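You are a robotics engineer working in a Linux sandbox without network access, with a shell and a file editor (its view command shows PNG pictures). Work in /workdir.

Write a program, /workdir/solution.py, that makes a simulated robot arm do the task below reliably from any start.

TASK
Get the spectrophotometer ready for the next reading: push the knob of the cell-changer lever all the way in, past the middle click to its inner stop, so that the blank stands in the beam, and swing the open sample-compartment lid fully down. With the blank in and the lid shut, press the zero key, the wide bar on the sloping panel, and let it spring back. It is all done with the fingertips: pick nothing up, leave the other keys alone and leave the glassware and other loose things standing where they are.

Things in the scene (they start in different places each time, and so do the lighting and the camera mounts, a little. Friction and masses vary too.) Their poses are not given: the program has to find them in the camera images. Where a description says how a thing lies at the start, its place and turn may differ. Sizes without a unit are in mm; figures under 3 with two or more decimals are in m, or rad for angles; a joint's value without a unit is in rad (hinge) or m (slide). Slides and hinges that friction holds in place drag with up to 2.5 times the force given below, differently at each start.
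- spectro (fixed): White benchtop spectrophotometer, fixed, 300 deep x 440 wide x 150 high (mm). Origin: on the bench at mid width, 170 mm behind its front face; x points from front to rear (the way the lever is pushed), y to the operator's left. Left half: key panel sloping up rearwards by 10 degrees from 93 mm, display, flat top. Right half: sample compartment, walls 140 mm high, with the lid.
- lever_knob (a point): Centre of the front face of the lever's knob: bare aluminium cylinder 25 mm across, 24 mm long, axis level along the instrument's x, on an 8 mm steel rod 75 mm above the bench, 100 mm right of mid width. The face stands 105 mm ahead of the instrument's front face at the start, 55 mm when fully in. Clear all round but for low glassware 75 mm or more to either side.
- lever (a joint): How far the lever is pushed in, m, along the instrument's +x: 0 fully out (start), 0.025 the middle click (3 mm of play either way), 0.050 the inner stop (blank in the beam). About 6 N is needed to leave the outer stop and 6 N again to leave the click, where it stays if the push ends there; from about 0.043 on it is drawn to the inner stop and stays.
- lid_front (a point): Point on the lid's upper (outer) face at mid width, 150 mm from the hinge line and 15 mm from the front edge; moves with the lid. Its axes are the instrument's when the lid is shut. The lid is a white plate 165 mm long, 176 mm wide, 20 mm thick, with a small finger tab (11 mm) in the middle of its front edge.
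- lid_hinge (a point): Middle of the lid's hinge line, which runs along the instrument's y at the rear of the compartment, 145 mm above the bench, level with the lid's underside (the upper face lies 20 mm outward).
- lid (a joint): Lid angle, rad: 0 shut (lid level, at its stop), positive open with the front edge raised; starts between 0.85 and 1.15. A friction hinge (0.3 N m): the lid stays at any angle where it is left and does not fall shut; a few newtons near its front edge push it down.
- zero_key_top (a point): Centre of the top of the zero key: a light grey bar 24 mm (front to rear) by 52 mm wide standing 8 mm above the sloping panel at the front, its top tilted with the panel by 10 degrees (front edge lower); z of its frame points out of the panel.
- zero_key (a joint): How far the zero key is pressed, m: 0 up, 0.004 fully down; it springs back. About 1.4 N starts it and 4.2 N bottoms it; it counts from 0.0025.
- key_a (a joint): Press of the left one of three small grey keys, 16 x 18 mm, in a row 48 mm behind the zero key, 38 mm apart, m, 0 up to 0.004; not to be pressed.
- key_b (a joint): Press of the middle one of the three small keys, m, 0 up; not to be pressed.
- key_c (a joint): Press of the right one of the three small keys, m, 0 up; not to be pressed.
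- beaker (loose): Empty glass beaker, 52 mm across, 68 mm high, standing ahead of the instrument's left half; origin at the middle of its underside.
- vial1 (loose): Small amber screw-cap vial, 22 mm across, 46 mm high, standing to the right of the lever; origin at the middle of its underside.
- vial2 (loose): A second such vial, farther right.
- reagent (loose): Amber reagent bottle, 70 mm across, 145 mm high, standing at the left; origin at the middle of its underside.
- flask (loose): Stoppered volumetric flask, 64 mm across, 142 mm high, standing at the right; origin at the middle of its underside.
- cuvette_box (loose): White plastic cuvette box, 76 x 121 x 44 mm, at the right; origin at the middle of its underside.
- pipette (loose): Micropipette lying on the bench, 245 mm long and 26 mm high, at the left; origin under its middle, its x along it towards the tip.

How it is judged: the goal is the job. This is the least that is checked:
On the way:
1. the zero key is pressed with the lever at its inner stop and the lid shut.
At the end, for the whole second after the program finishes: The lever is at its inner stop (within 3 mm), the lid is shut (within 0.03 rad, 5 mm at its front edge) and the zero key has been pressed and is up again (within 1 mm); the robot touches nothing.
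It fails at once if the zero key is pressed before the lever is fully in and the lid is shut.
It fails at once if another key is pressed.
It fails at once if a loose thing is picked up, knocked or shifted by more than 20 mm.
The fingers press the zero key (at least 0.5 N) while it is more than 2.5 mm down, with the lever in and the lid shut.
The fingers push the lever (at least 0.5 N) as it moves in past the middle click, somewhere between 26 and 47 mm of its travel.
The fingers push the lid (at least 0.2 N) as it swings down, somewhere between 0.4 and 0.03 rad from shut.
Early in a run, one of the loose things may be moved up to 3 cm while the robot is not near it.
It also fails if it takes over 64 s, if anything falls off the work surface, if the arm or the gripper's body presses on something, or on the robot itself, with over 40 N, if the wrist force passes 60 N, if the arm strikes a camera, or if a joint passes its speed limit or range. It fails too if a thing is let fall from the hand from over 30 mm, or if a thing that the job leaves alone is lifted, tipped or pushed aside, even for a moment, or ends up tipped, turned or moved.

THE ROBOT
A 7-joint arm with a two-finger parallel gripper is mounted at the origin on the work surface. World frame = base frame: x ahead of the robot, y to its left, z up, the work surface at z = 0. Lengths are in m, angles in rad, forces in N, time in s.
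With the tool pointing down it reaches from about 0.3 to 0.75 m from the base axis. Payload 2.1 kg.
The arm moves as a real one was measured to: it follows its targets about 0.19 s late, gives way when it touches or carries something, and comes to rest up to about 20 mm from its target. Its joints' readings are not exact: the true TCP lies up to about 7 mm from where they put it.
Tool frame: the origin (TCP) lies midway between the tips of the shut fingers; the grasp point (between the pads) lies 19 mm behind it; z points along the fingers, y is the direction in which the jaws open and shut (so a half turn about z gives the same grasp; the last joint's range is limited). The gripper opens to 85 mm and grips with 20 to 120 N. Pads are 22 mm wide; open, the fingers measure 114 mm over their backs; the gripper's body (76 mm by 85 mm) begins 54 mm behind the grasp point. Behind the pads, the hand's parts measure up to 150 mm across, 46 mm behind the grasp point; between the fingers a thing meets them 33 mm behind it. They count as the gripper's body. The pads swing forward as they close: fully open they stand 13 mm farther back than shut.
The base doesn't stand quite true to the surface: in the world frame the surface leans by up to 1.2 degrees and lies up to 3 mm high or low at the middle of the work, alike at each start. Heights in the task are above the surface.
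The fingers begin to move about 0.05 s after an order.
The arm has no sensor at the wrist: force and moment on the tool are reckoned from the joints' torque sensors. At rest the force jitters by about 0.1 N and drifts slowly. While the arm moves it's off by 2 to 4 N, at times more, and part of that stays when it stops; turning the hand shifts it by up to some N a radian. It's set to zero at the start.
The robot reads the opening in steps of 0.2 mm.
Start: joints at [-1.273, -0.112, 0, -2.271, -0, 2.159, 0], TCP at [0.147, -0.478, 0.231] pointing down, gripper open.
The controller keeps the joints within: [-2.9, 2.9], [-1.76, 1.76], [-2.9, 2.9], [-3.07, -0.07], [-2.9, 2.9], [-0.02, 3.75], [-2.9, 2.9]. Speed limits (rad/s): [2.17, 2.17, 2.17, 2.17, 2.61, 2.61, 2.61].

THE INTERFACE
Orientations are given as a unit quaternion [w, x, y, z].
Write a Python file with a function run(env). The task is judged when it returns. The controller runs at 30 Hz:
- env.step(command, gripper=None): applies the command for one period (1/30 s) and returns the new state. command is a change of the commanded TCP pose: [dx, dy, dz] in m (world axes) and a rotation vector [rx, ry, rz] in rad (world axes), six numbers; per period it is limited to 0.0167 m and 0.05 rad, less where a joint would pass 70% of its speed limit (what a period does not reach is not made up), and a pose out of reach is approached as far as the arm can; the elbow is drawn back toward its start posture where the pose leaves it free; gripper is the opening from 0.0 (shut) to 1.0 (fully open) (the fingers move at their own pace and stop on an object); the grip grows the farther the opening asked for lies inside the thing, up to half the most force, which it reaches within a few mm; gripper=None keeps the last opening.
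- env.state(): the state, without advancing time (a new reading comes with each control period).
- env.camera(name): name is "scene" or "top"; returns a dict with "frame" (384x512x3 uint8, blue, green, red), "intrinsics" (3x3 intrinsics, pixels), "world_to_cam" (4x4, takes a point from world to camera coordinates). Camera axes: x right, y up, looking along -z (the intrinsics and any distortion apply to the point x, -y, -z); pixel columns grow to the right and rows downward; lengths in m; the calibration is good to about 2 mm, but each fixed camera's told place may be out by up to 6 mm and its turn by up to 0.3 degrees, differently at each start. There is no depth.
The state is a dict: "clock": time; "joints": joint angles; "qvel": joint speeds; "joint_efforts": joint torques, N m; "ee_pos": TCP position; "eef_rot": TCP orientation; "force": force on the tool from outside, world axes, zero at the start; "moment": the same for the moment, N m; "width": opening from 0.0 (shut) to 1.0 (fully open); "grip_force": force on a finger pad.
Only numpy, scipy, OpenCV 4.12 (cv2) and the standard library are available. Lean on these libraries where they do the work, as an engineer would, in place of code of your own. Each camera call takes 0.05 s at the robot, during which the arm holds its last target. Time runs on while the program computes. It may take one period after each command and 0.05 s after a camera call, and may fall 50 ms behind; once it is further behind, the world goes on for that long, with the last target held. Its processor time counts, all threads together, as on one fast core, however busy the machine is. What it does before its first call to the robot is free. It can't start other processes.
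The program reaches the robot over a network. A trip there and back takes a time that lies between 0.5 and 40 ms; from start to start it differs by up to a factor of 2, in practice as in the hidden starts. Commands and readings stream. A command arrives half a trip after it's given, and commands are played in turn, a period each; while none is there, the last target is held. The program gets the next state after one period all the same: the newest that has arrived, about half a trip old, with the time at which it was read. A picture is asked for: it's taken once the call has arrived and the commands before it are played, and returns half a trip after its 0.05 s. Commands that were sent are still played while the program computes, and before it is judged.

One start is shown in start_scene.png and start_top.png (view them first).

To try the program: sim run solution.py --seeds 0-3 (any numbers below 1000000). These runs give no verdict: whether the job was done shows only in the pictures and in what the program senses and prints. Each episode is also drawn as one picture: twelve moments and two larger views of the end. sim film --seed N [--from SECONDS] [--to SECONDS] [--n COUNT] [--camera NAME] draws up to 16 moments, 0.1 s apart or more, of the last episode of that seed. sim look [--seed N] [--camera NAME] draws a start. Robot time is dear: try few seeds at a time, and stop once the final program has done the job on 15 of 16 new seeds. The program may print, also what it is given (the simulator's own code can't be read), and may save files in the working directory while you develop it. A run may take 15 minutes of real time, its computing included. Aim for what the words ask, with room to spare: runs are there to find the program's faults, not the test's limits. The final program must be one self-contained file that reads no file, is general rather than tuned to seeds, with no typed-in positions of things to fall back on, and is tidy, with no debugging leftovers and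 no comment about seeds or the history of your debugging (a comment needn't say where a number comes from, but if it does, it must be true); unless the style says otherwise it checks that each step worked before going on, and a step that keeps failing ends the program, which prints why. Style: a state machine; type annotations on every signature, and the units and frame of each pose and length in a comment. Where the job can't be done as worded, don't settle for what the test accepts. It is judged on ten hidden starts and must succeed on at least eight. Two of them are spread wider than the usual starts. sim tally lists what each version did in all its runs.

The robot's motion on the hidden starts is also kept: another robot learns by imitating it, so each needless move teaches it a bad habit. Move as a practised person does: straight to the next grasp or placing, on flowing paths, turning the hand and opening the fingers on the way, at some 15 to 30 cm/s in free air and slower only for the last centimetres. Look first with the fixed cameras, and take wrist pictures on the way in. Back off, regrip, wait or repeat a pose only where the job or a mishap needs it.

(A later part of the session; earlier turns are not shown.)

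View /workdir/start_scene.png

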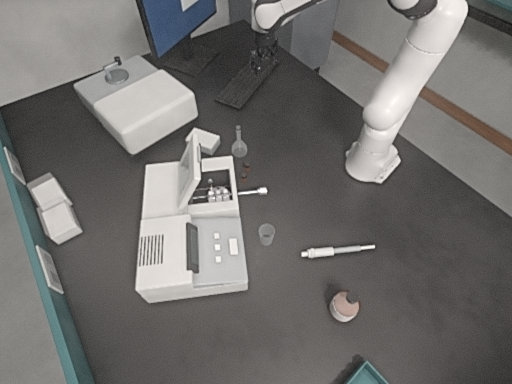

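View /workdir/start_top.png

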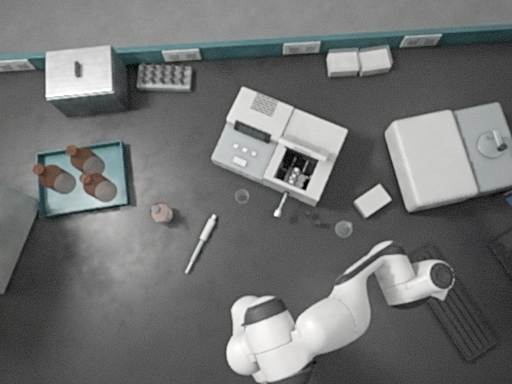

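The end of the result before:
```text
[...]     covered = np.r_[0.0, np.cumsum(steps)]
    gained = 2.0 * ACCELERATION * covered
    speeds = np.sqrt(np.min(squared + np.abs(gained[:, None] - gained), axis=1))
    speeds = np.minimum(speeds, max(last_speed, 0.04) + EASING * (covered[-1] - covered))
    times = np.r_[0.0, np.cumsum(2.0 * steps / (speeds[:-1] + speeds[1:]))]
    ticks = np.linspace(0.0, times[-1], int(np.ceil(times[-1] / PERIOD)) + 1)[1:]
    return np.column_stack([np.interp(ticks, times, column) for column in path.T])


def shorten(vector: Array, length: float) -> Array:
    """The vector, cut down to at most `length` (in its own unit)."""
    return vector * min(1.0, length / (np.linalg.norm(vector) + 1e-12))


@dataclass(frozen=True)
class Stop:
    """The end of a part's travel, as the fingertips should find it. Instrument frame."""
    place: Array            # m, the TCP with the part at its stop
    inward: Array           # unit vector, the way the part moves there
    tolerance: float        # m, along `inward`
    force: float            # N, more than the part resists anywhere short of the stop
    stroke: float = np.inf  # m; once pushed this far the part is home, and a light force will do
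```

```bash
cd /workdir; md5sum solution.py; sim run solution.py --seeds 1000-1007 | tee final1.log
```

```text
26b79e1f0311e1d5c16076ed7d465992  solution.py
seed 1000: ran (13.9 s)
  peaks (forces smoothed over 0.04 s; joint_speed as a share of its limit): {'wrist_N': 17.85, 'joint_speed': 0.36}
  printed:
    instrument at [0.715 0.04  0.006] m, lid open by 0.99 rad
    lever at its stop, felt +5.0 mm from where it was seen
    lid at its stop, felt -0.1 mm from where it was seen
    lid seen shut, lever seen 50 mm in
    zero key at its stop, felt +4.2 mm from where it was expected
    done: lever in, lid shut, zero key pressed and let go
seed 1001: ran (13.09 s)
  peaks (forces smoothed over 0.04 s; joint_speed as a share of its limit): {'wrist_N': 19.75, 'joint_speed': 0.5}
  printed:
    instrument at [ 0.683 -0.064  0.002] m, lid open by 0.87 rad
    lever at its stop, felt +8.8 mm from where it was seen
    lid at its stop, felt +3.7 mm from where it was seen
    lid seen shut, lever seen 55 mm in
    zero key at its stop, felt +3.1 mm from where it was expected
    done: lever in, lid shut, zero key pressed and let go
seed 1002: ran (13.42 s)
  peaks (forces smoothed over 0.04 s; joint_speed as a share of its limit): {'wrist_N': 19.75, 'joint_speed': 0.37}
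  printed:
    instrument at [ 0.711 -0.025  0.005] m, lid open by 0.91 rad
    lever at its stop, felt +7.3 mm from where it was seen
    lid at its stop, felt +1.0 mm from where it was seen
    lid seen shut, lever seen 53 mm in
    zero key at its stop, felt +3.8 mm from where it was expected
    done: lever in, lid shut, zero key pressed and let go
seed 1003: ran (13.62 s, 0.05 s of it while the program computed)
  peaks (forces smoothed over 0.04 s; joint_speed as a share of its limit): {'wrist_N': 18.48, 'joint_speed': 0.33}
  printed:
    instrument at [0.637 0.059 0.005] m, lid open by 1.06 rad
    lever at its stop, felt +5.8 mm from where it was seen
    lid at its stop, felt +0.1 mm from where it was seen
    lid seen shut, lever seen 53 mm in
    zero key at its stop, felt +2.4 mm from where it was expected
    done: lever in, lid shut, zero key pressed and let go
seed 1004: ran (13.35 s)
  peaks (forces smoothed over 0.04 s; joint_speed as a share of its limit): {'wrist_N': 17.78, 'joint_speed': 0.35}
  printed:
    instrument at [0.666 0.013 0.002] m, lid open by 1.02 rad
    lever at its stop, felt +4.3 mm from where it was seen
    lid at its stop, felt +3.6 mm from where it was seen
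    lid seen shut, lever seen 53 mm in
    zero key at its stop, felt +3.2 mm from where it was expected
    done: lever in, lid shut, zero key pressed and let go
seed 1005: ran (13.64 s)
  peaks (forces smoothed over 0.04 s; joint_speed as a share of its limit): {'wrist_N': 19.3, 'joint_speed': 0.39}
  printed:
    instrument at [0.707 0.001 0.002] m, lid open by 1.06 rad
    lever at its stop, felt +4.5 mm from where it was seen
    lid at its stop, felt +3.6 mm from where it was seen
    lid seen shut, lever seen 55 mm in
    zero key at its stop, felt +3.8 mm from where it was expected
    done: lever in, lid shut, zero key pressed and let go
seed 1006: ran (14.07 s)
  peaks (forces smoothed over 0.04 s; joint_speed as a share of its limit): {'wrist_N': 18.96, 'joint_speed': 0.41}
  printed:
    instrument at [0.702 0.143 0.005] m, lid open by 1.06 rad
    lever at its stop, felt +6.7 mm from where it was seen
    lid at its stop, felt +0.0 mm from where it was seen
    lid seen shut, lever seen 53 mm in
    zero key at its stop, felt +3.1 mm from where it was expected
    done: lever in, lid shut, zero key pressed and let go
seed 1007: ran (14.04 s)
  peaks (forces smoothed over 0.04 s; joint_speed as a share of its limit): {'wrist_N': 17.63, 'joint_speed': 0.38}
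  printed:
    instrument at [0.694 0.182 0.002] m, lid open by 1.00 rad
    lever at its stop, felt +6.6 mm from where it was seen
    lid at its stop, felt +2.3 mm from where it was seen
    lid seen shut, lever seen 53 mm in
    zero key at its stop, felt +4.3 mm from where it was expected
    done: lever in, lid shut, zero key pressed and let go
seed 1000 drawn, picture: /workdir/pics/film_40_1000.png
seed 1001 drawn, picture: /workdir/pics/film_40_1001.png
seed 1002 drawn, picture: /workdir/pics/film_40_1002.png
seed 1003 drawn, picture: /workdir/pics/film_40_1003.png
seed 1004 drawn, picture: /workdir/pics/film_40_1004.png
seed 1005 drawn, picture: /workdir/pics/film_40_1005.png
seed 1006 drawn, picture: /workdir/pics/film_40_1006.png
seed 1007 drawn, picture: /workdir/pics/film_40_1007.png
8 run
```

```bash
cd /workdir; cat > ends.py <<'E'
import cv2,numpy as np,sys,glob
T=[]
for s in sys.argv[1:]:
    im=cv2.imread(sorted(glob.glob(f'pics/film_*_{s}.png'))[-1])
    a=cv2.resize(im[0:225,0:300],(600,450),interpolation=cv2.INTER_CUBIC)[100:420,110:480]; b=im[675:,600:][100:420,110:480]; c=im[675:,:600][90:410,170:440]
    t=np.hstack([a,b,c]).copy(); cv2.putText(t,s,(5,20),0,.7,(0,255,255),2); T.append(t)
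cv2.imwrite('pics/ends.png',np.vstack([np.hstack(T[i:i+2]) for i in range(0,len(T),2)]))
E
python3 ends.py $(seq 1000 1007)
```

View /workdir/pics/ends.png

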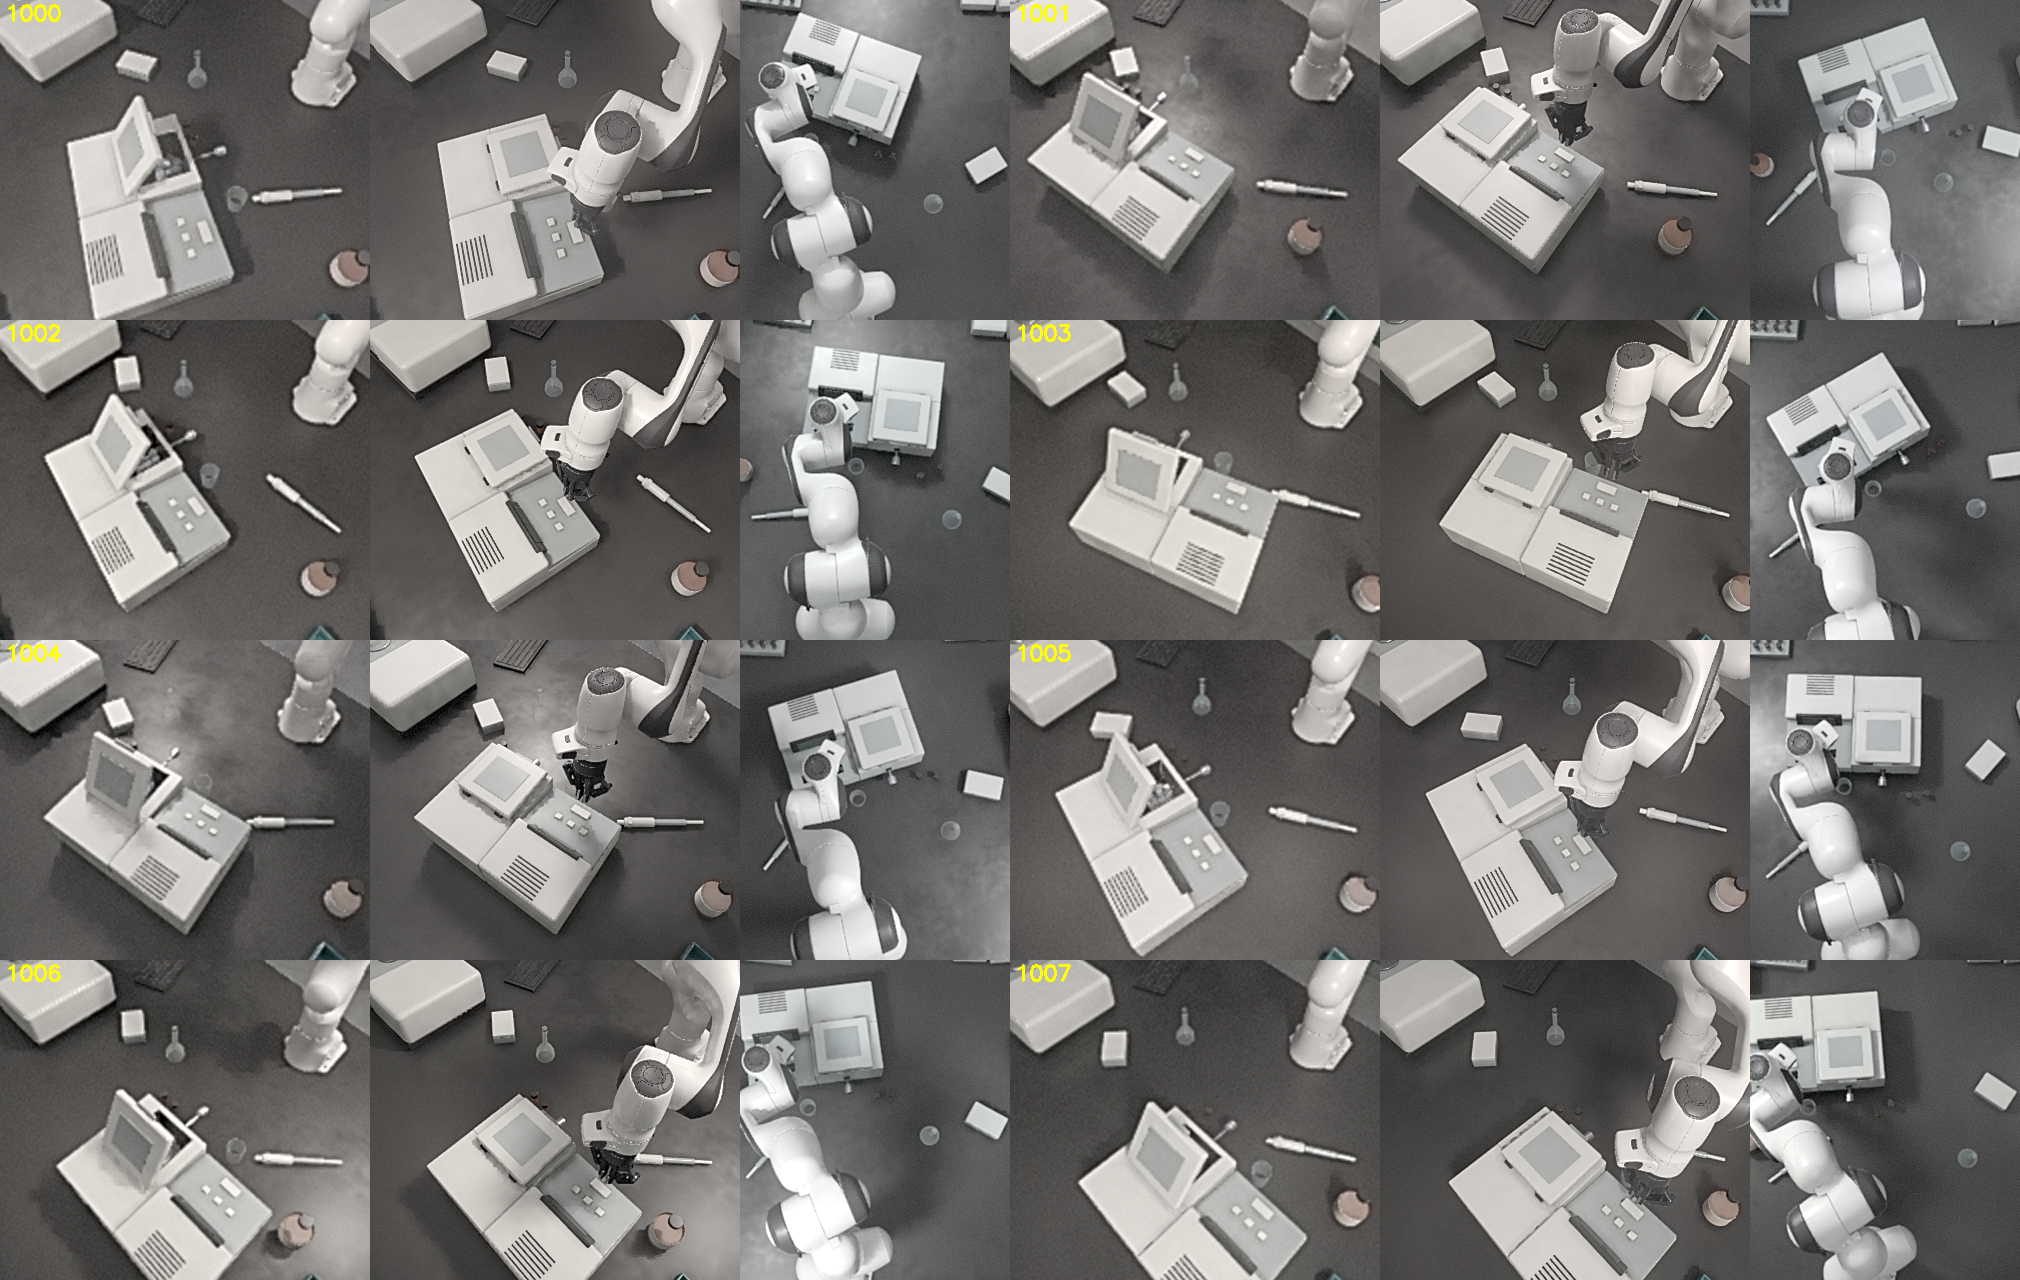

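```bash
cd /workdir; sim run solution.py --seeds 1008-1015 | grep -v drawn; python3 ends.py $(seq 1008 1015); md5sum solution.py; sim tally
```

View /workdir/pics/ends.png

```text
seed 1008: ran (13.57 s)
  peaks (forces smoothed over 0.04 s; joint_speed as a share of its limit): {'wrist_N': 16.2, 'joint_speed': 0.37}
  printed:
    instrument at [0.642 0.026 0.003] m, lid open by 1.12 rad
    lever at its stop, felt +4.6 mm from where it was seen
    lid at its stop, felt +1.7 mm from where it was seen
    lid seen shut, lever seen 53 mm in
    zero key at its stop, felt +2.4 mm from where it was expected
    done: lever in, lid shut, zero key pressed and let go
seed 1009: ran (13.65 s)
  peaks (forces smoothed over 0.04 s; joint_speed as a share of its limit): {'wrist_N': 18.6, 'joint_speed': 0.38}
  printed:
    instrument at [0.684 0.009 0.005] m, lid open by 1.08 rad
    lever at its stop, felt +4.9 mm from where it was seen
    lid at its stop, felt +0.5 mm from where it was seen
    lid seen shut, lever seen 53 mm in
    zero key at its stop, felt +3.8 mm from where it was expected
    done: lever in, lid shut, zero key pressed and let go
seed 1010: ran (13.53 s)
  peaks (forces smoothed over 0.04 s; joint_speed as a share of its limit): {'wrist_N': 18.07, 'joint_speed': 0.41}
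  printed:
    instrument at [ 0.67  -0.044  0.003] m, lid open by 1.11 rad
    lever at its stop, felt +10.0 mm from where it was seen
    lid at its stop, felt +3.4 mm from where it was seen
    lid seen shut, lever seen 53 mm in
    zero key at its stop, felt +2.7 mm from where it was expected
    done: lever in, lid shut, zero key pressed and let go
seed 1011: ran (13.4 s)
  peaks (forces smoothed over 0.04 s; joint_speed as a share of its limit): {'wrist_N': 18.66, 'joint_speed': 0.36}
  printed:
    instrument at [0.717 0.033 0.004] m, lid open by 0.87 rad
    lever at its stop, felt +2.7 mm from where it was seen
    lid at its stop, felt +2.9 mm from where it was seen
    lid seen shut, lever seen 53 mm in
    zero key at its stop, felt +2.3 mm from where it was expected
    done: lever in, lid shut, zero key pressed and let go
seed 1012: ran (13.6 s)
  peaks (forces smoothed over 0.04 s; joint_speed as a share of its limit): {'wrist_N': 16.39, 'joint_speed': 0.38}
  printed:
    instrument at [0.697 0.039 0.004] m, lid open by 0.99 rad
    lever at its stop, felt +8.2 mm from where it was seen
    lid at its stop, felt +2.0 mm from where it was seen
    lid seen shut, lever seen 53 mm in
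    zero key at its stop, felt +1.4 mm from where it was expected
    done: lever in, lid shut, zero key pressed and let go
seed 1013: ran (13.33 s)
  peaks (forces smoothed over 0.04 s; joint_speed as a share of its limit): {'wrist_N': 15.63, 'joint_speed': 0.45}
  printed:
    instrument at [ 0.655 -0.107  0.004] m, lid open by 1.03 rad
    lever at its stop, felt +8.9 mm from where it was seen
    lid at its stop, felt +2.5 mm from where it was seen
    lid seen shut, lever seen 53 mm in
    zero key at its stop, felt +2.7 mm from where it was expected
    done: lever in, lid shut, zero key pressed and let go
seed 1014: ran (13.27 s)
  peaks (forces smoothed over 0.04 s; joint_speed as a share of its limit): {'wrist_N': 15.69, 'joint_speed': 0.39}
  printed:
    instrument at [ 0.691 -0.036  0.004] m, lid open by 0.96 rad
    lever at its stop, felt +2.8 mm from where it was seen
    lid at its stop, felt +2.1 mm from where it was seen
    lid seen shut, lever seen 53 mm in
    zero key at its stop, felt +3.2 mm from where it was expected
    done: lever in, lid shut, zero key pressed and let go
seed 1015: ran (13.63 s)
  peaks (forces smoothed over 0.04 s; joint_speed as a share of its limit): {'wrist_N': 18.01, 'joint_speed': 0.35}
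  printed:
    instrument at [0.712 0.045 0.002] m, lid open by 0.84 rad
    lever at its stop, felt +10.9 mm from where it was seen
    lid at its stop, felt +3.2 mm from where it was seen
    lid seen shut, lever seen 53 mm in
    zero key at its stop, felt +4.3 mm from where it was expected
    done: lever in, lid shut, zero key pressed and let go
8 run
26b79e1f0311e1d5c16076ed7d465992  solution.py
version 1, cap.py: 4 runs, on seeds 0-3; peak wrist force 0 N, highest fall 0 mm, largest shift of a thing to be left alone 0 mm
version 2, cap.py: 16 runs, on seeds 4-19; peak wrist force 0 N, highest fall 0 mm, largest shift of a thing to be left alone 0 mm
version 3, dev.py: 1 runs, on seeds 0; peak wrist force 17 N, highest fall 0 mm, largest shift of a thing to be left alone 0 mm
version 4, dev.py: 4 runs, on seeds 0-3; peak wrist force 0 N, highest fall 0 mm, largest shift of a thing to be left alone 0 mm
version 5, dev.py: 4 runs, on seeds 0-3; peak wrist force 30 N, highest fall 0 mm, largest shift of a thing to be left alone 0 mm
version 6, dev.py: 3 runs, on seeds 12,14,19; peak wrist force 19 N, highest fall 0 mm, largest shift of a thing to be left alone 0 mm
version 7, solution.py as it stands: 16 runs, on seeds 1000-1015; peak wrist force 20 N, highest fall 0 mm, largest shift of a thing to be left alone 0 mm
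```

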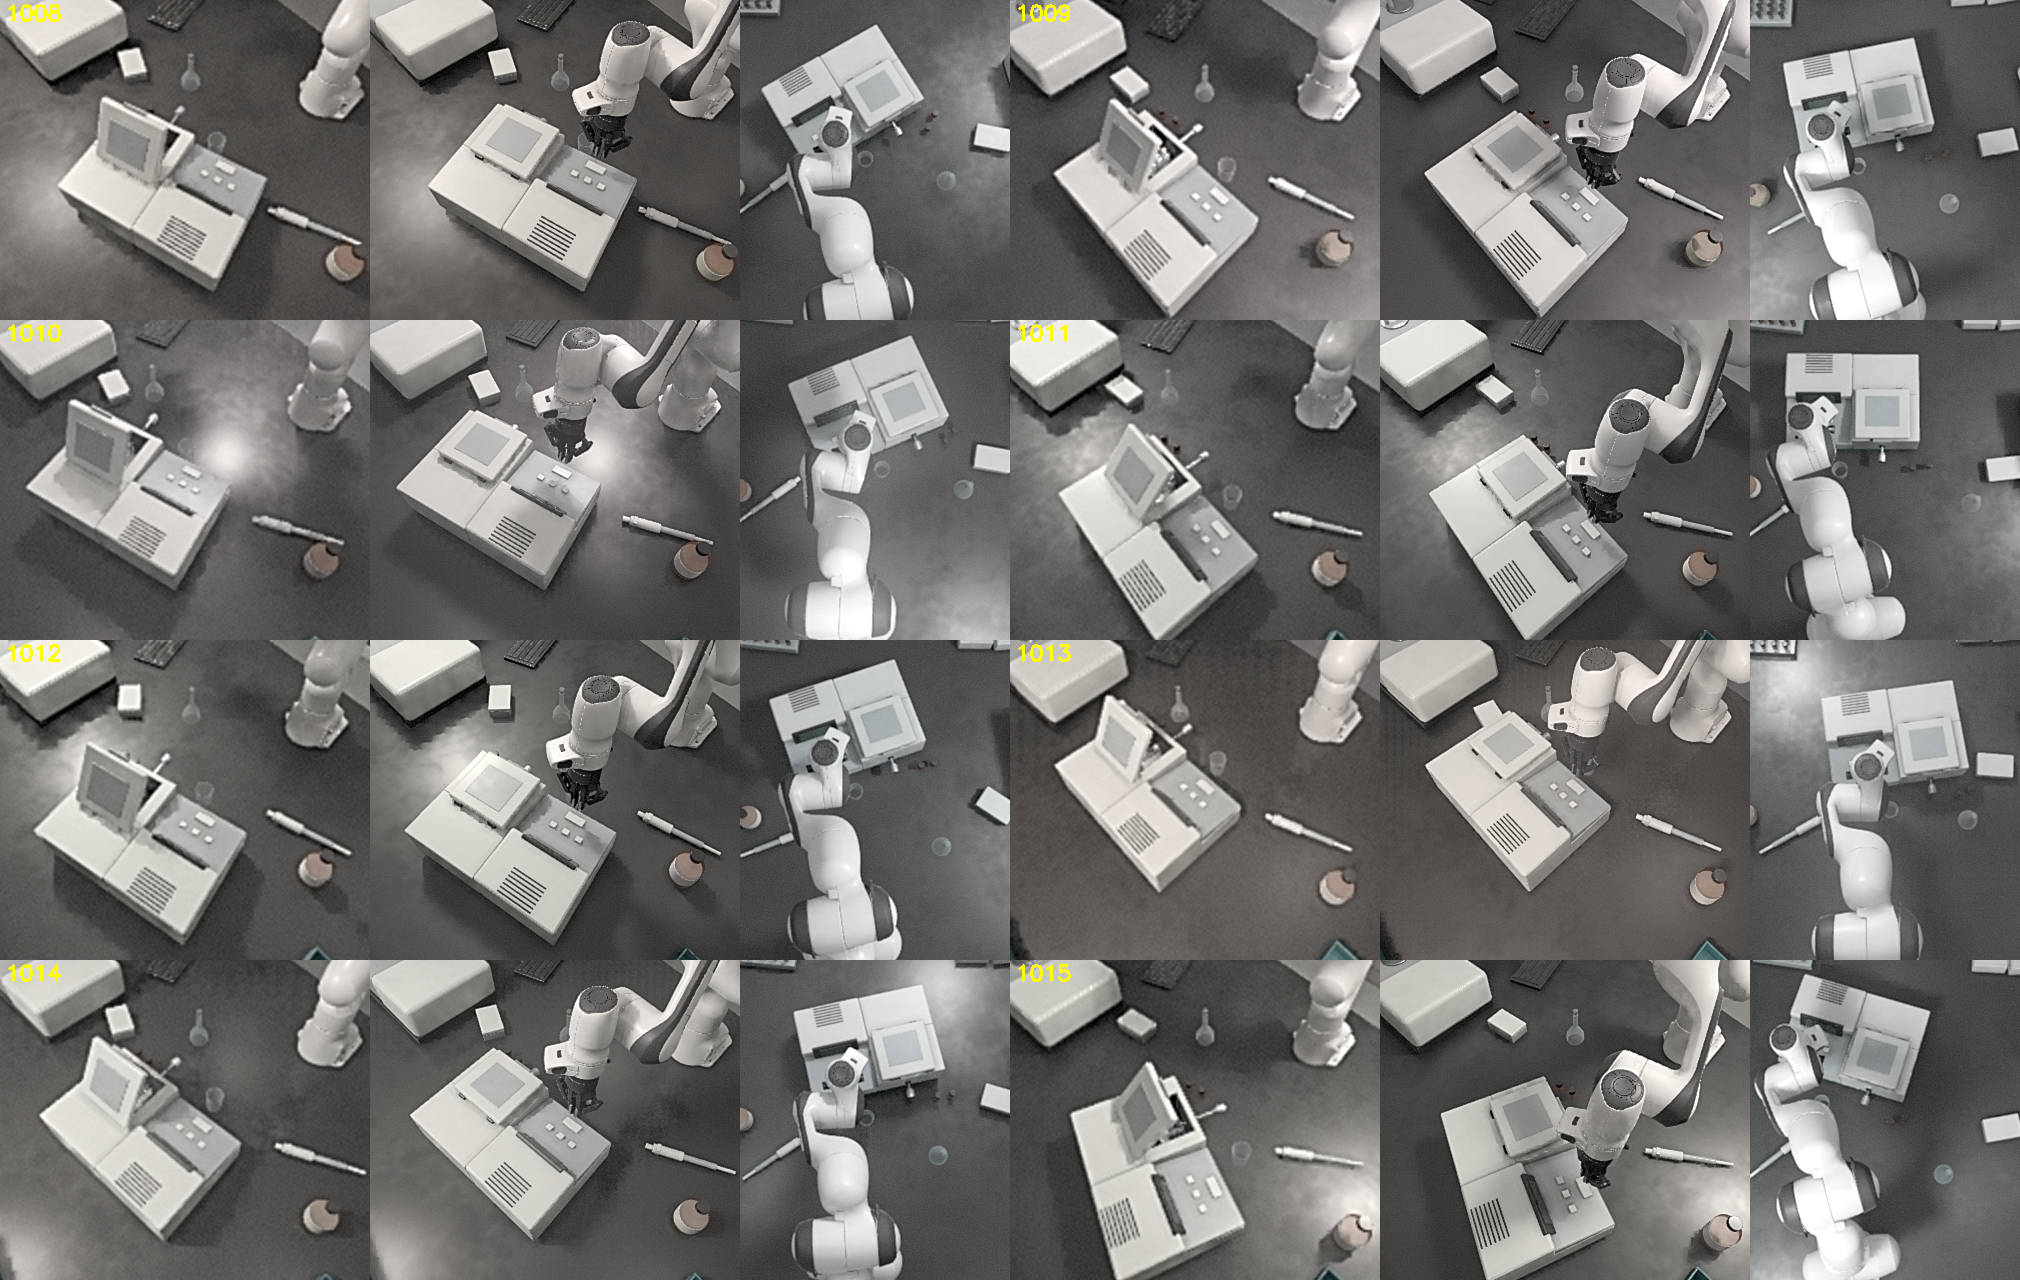

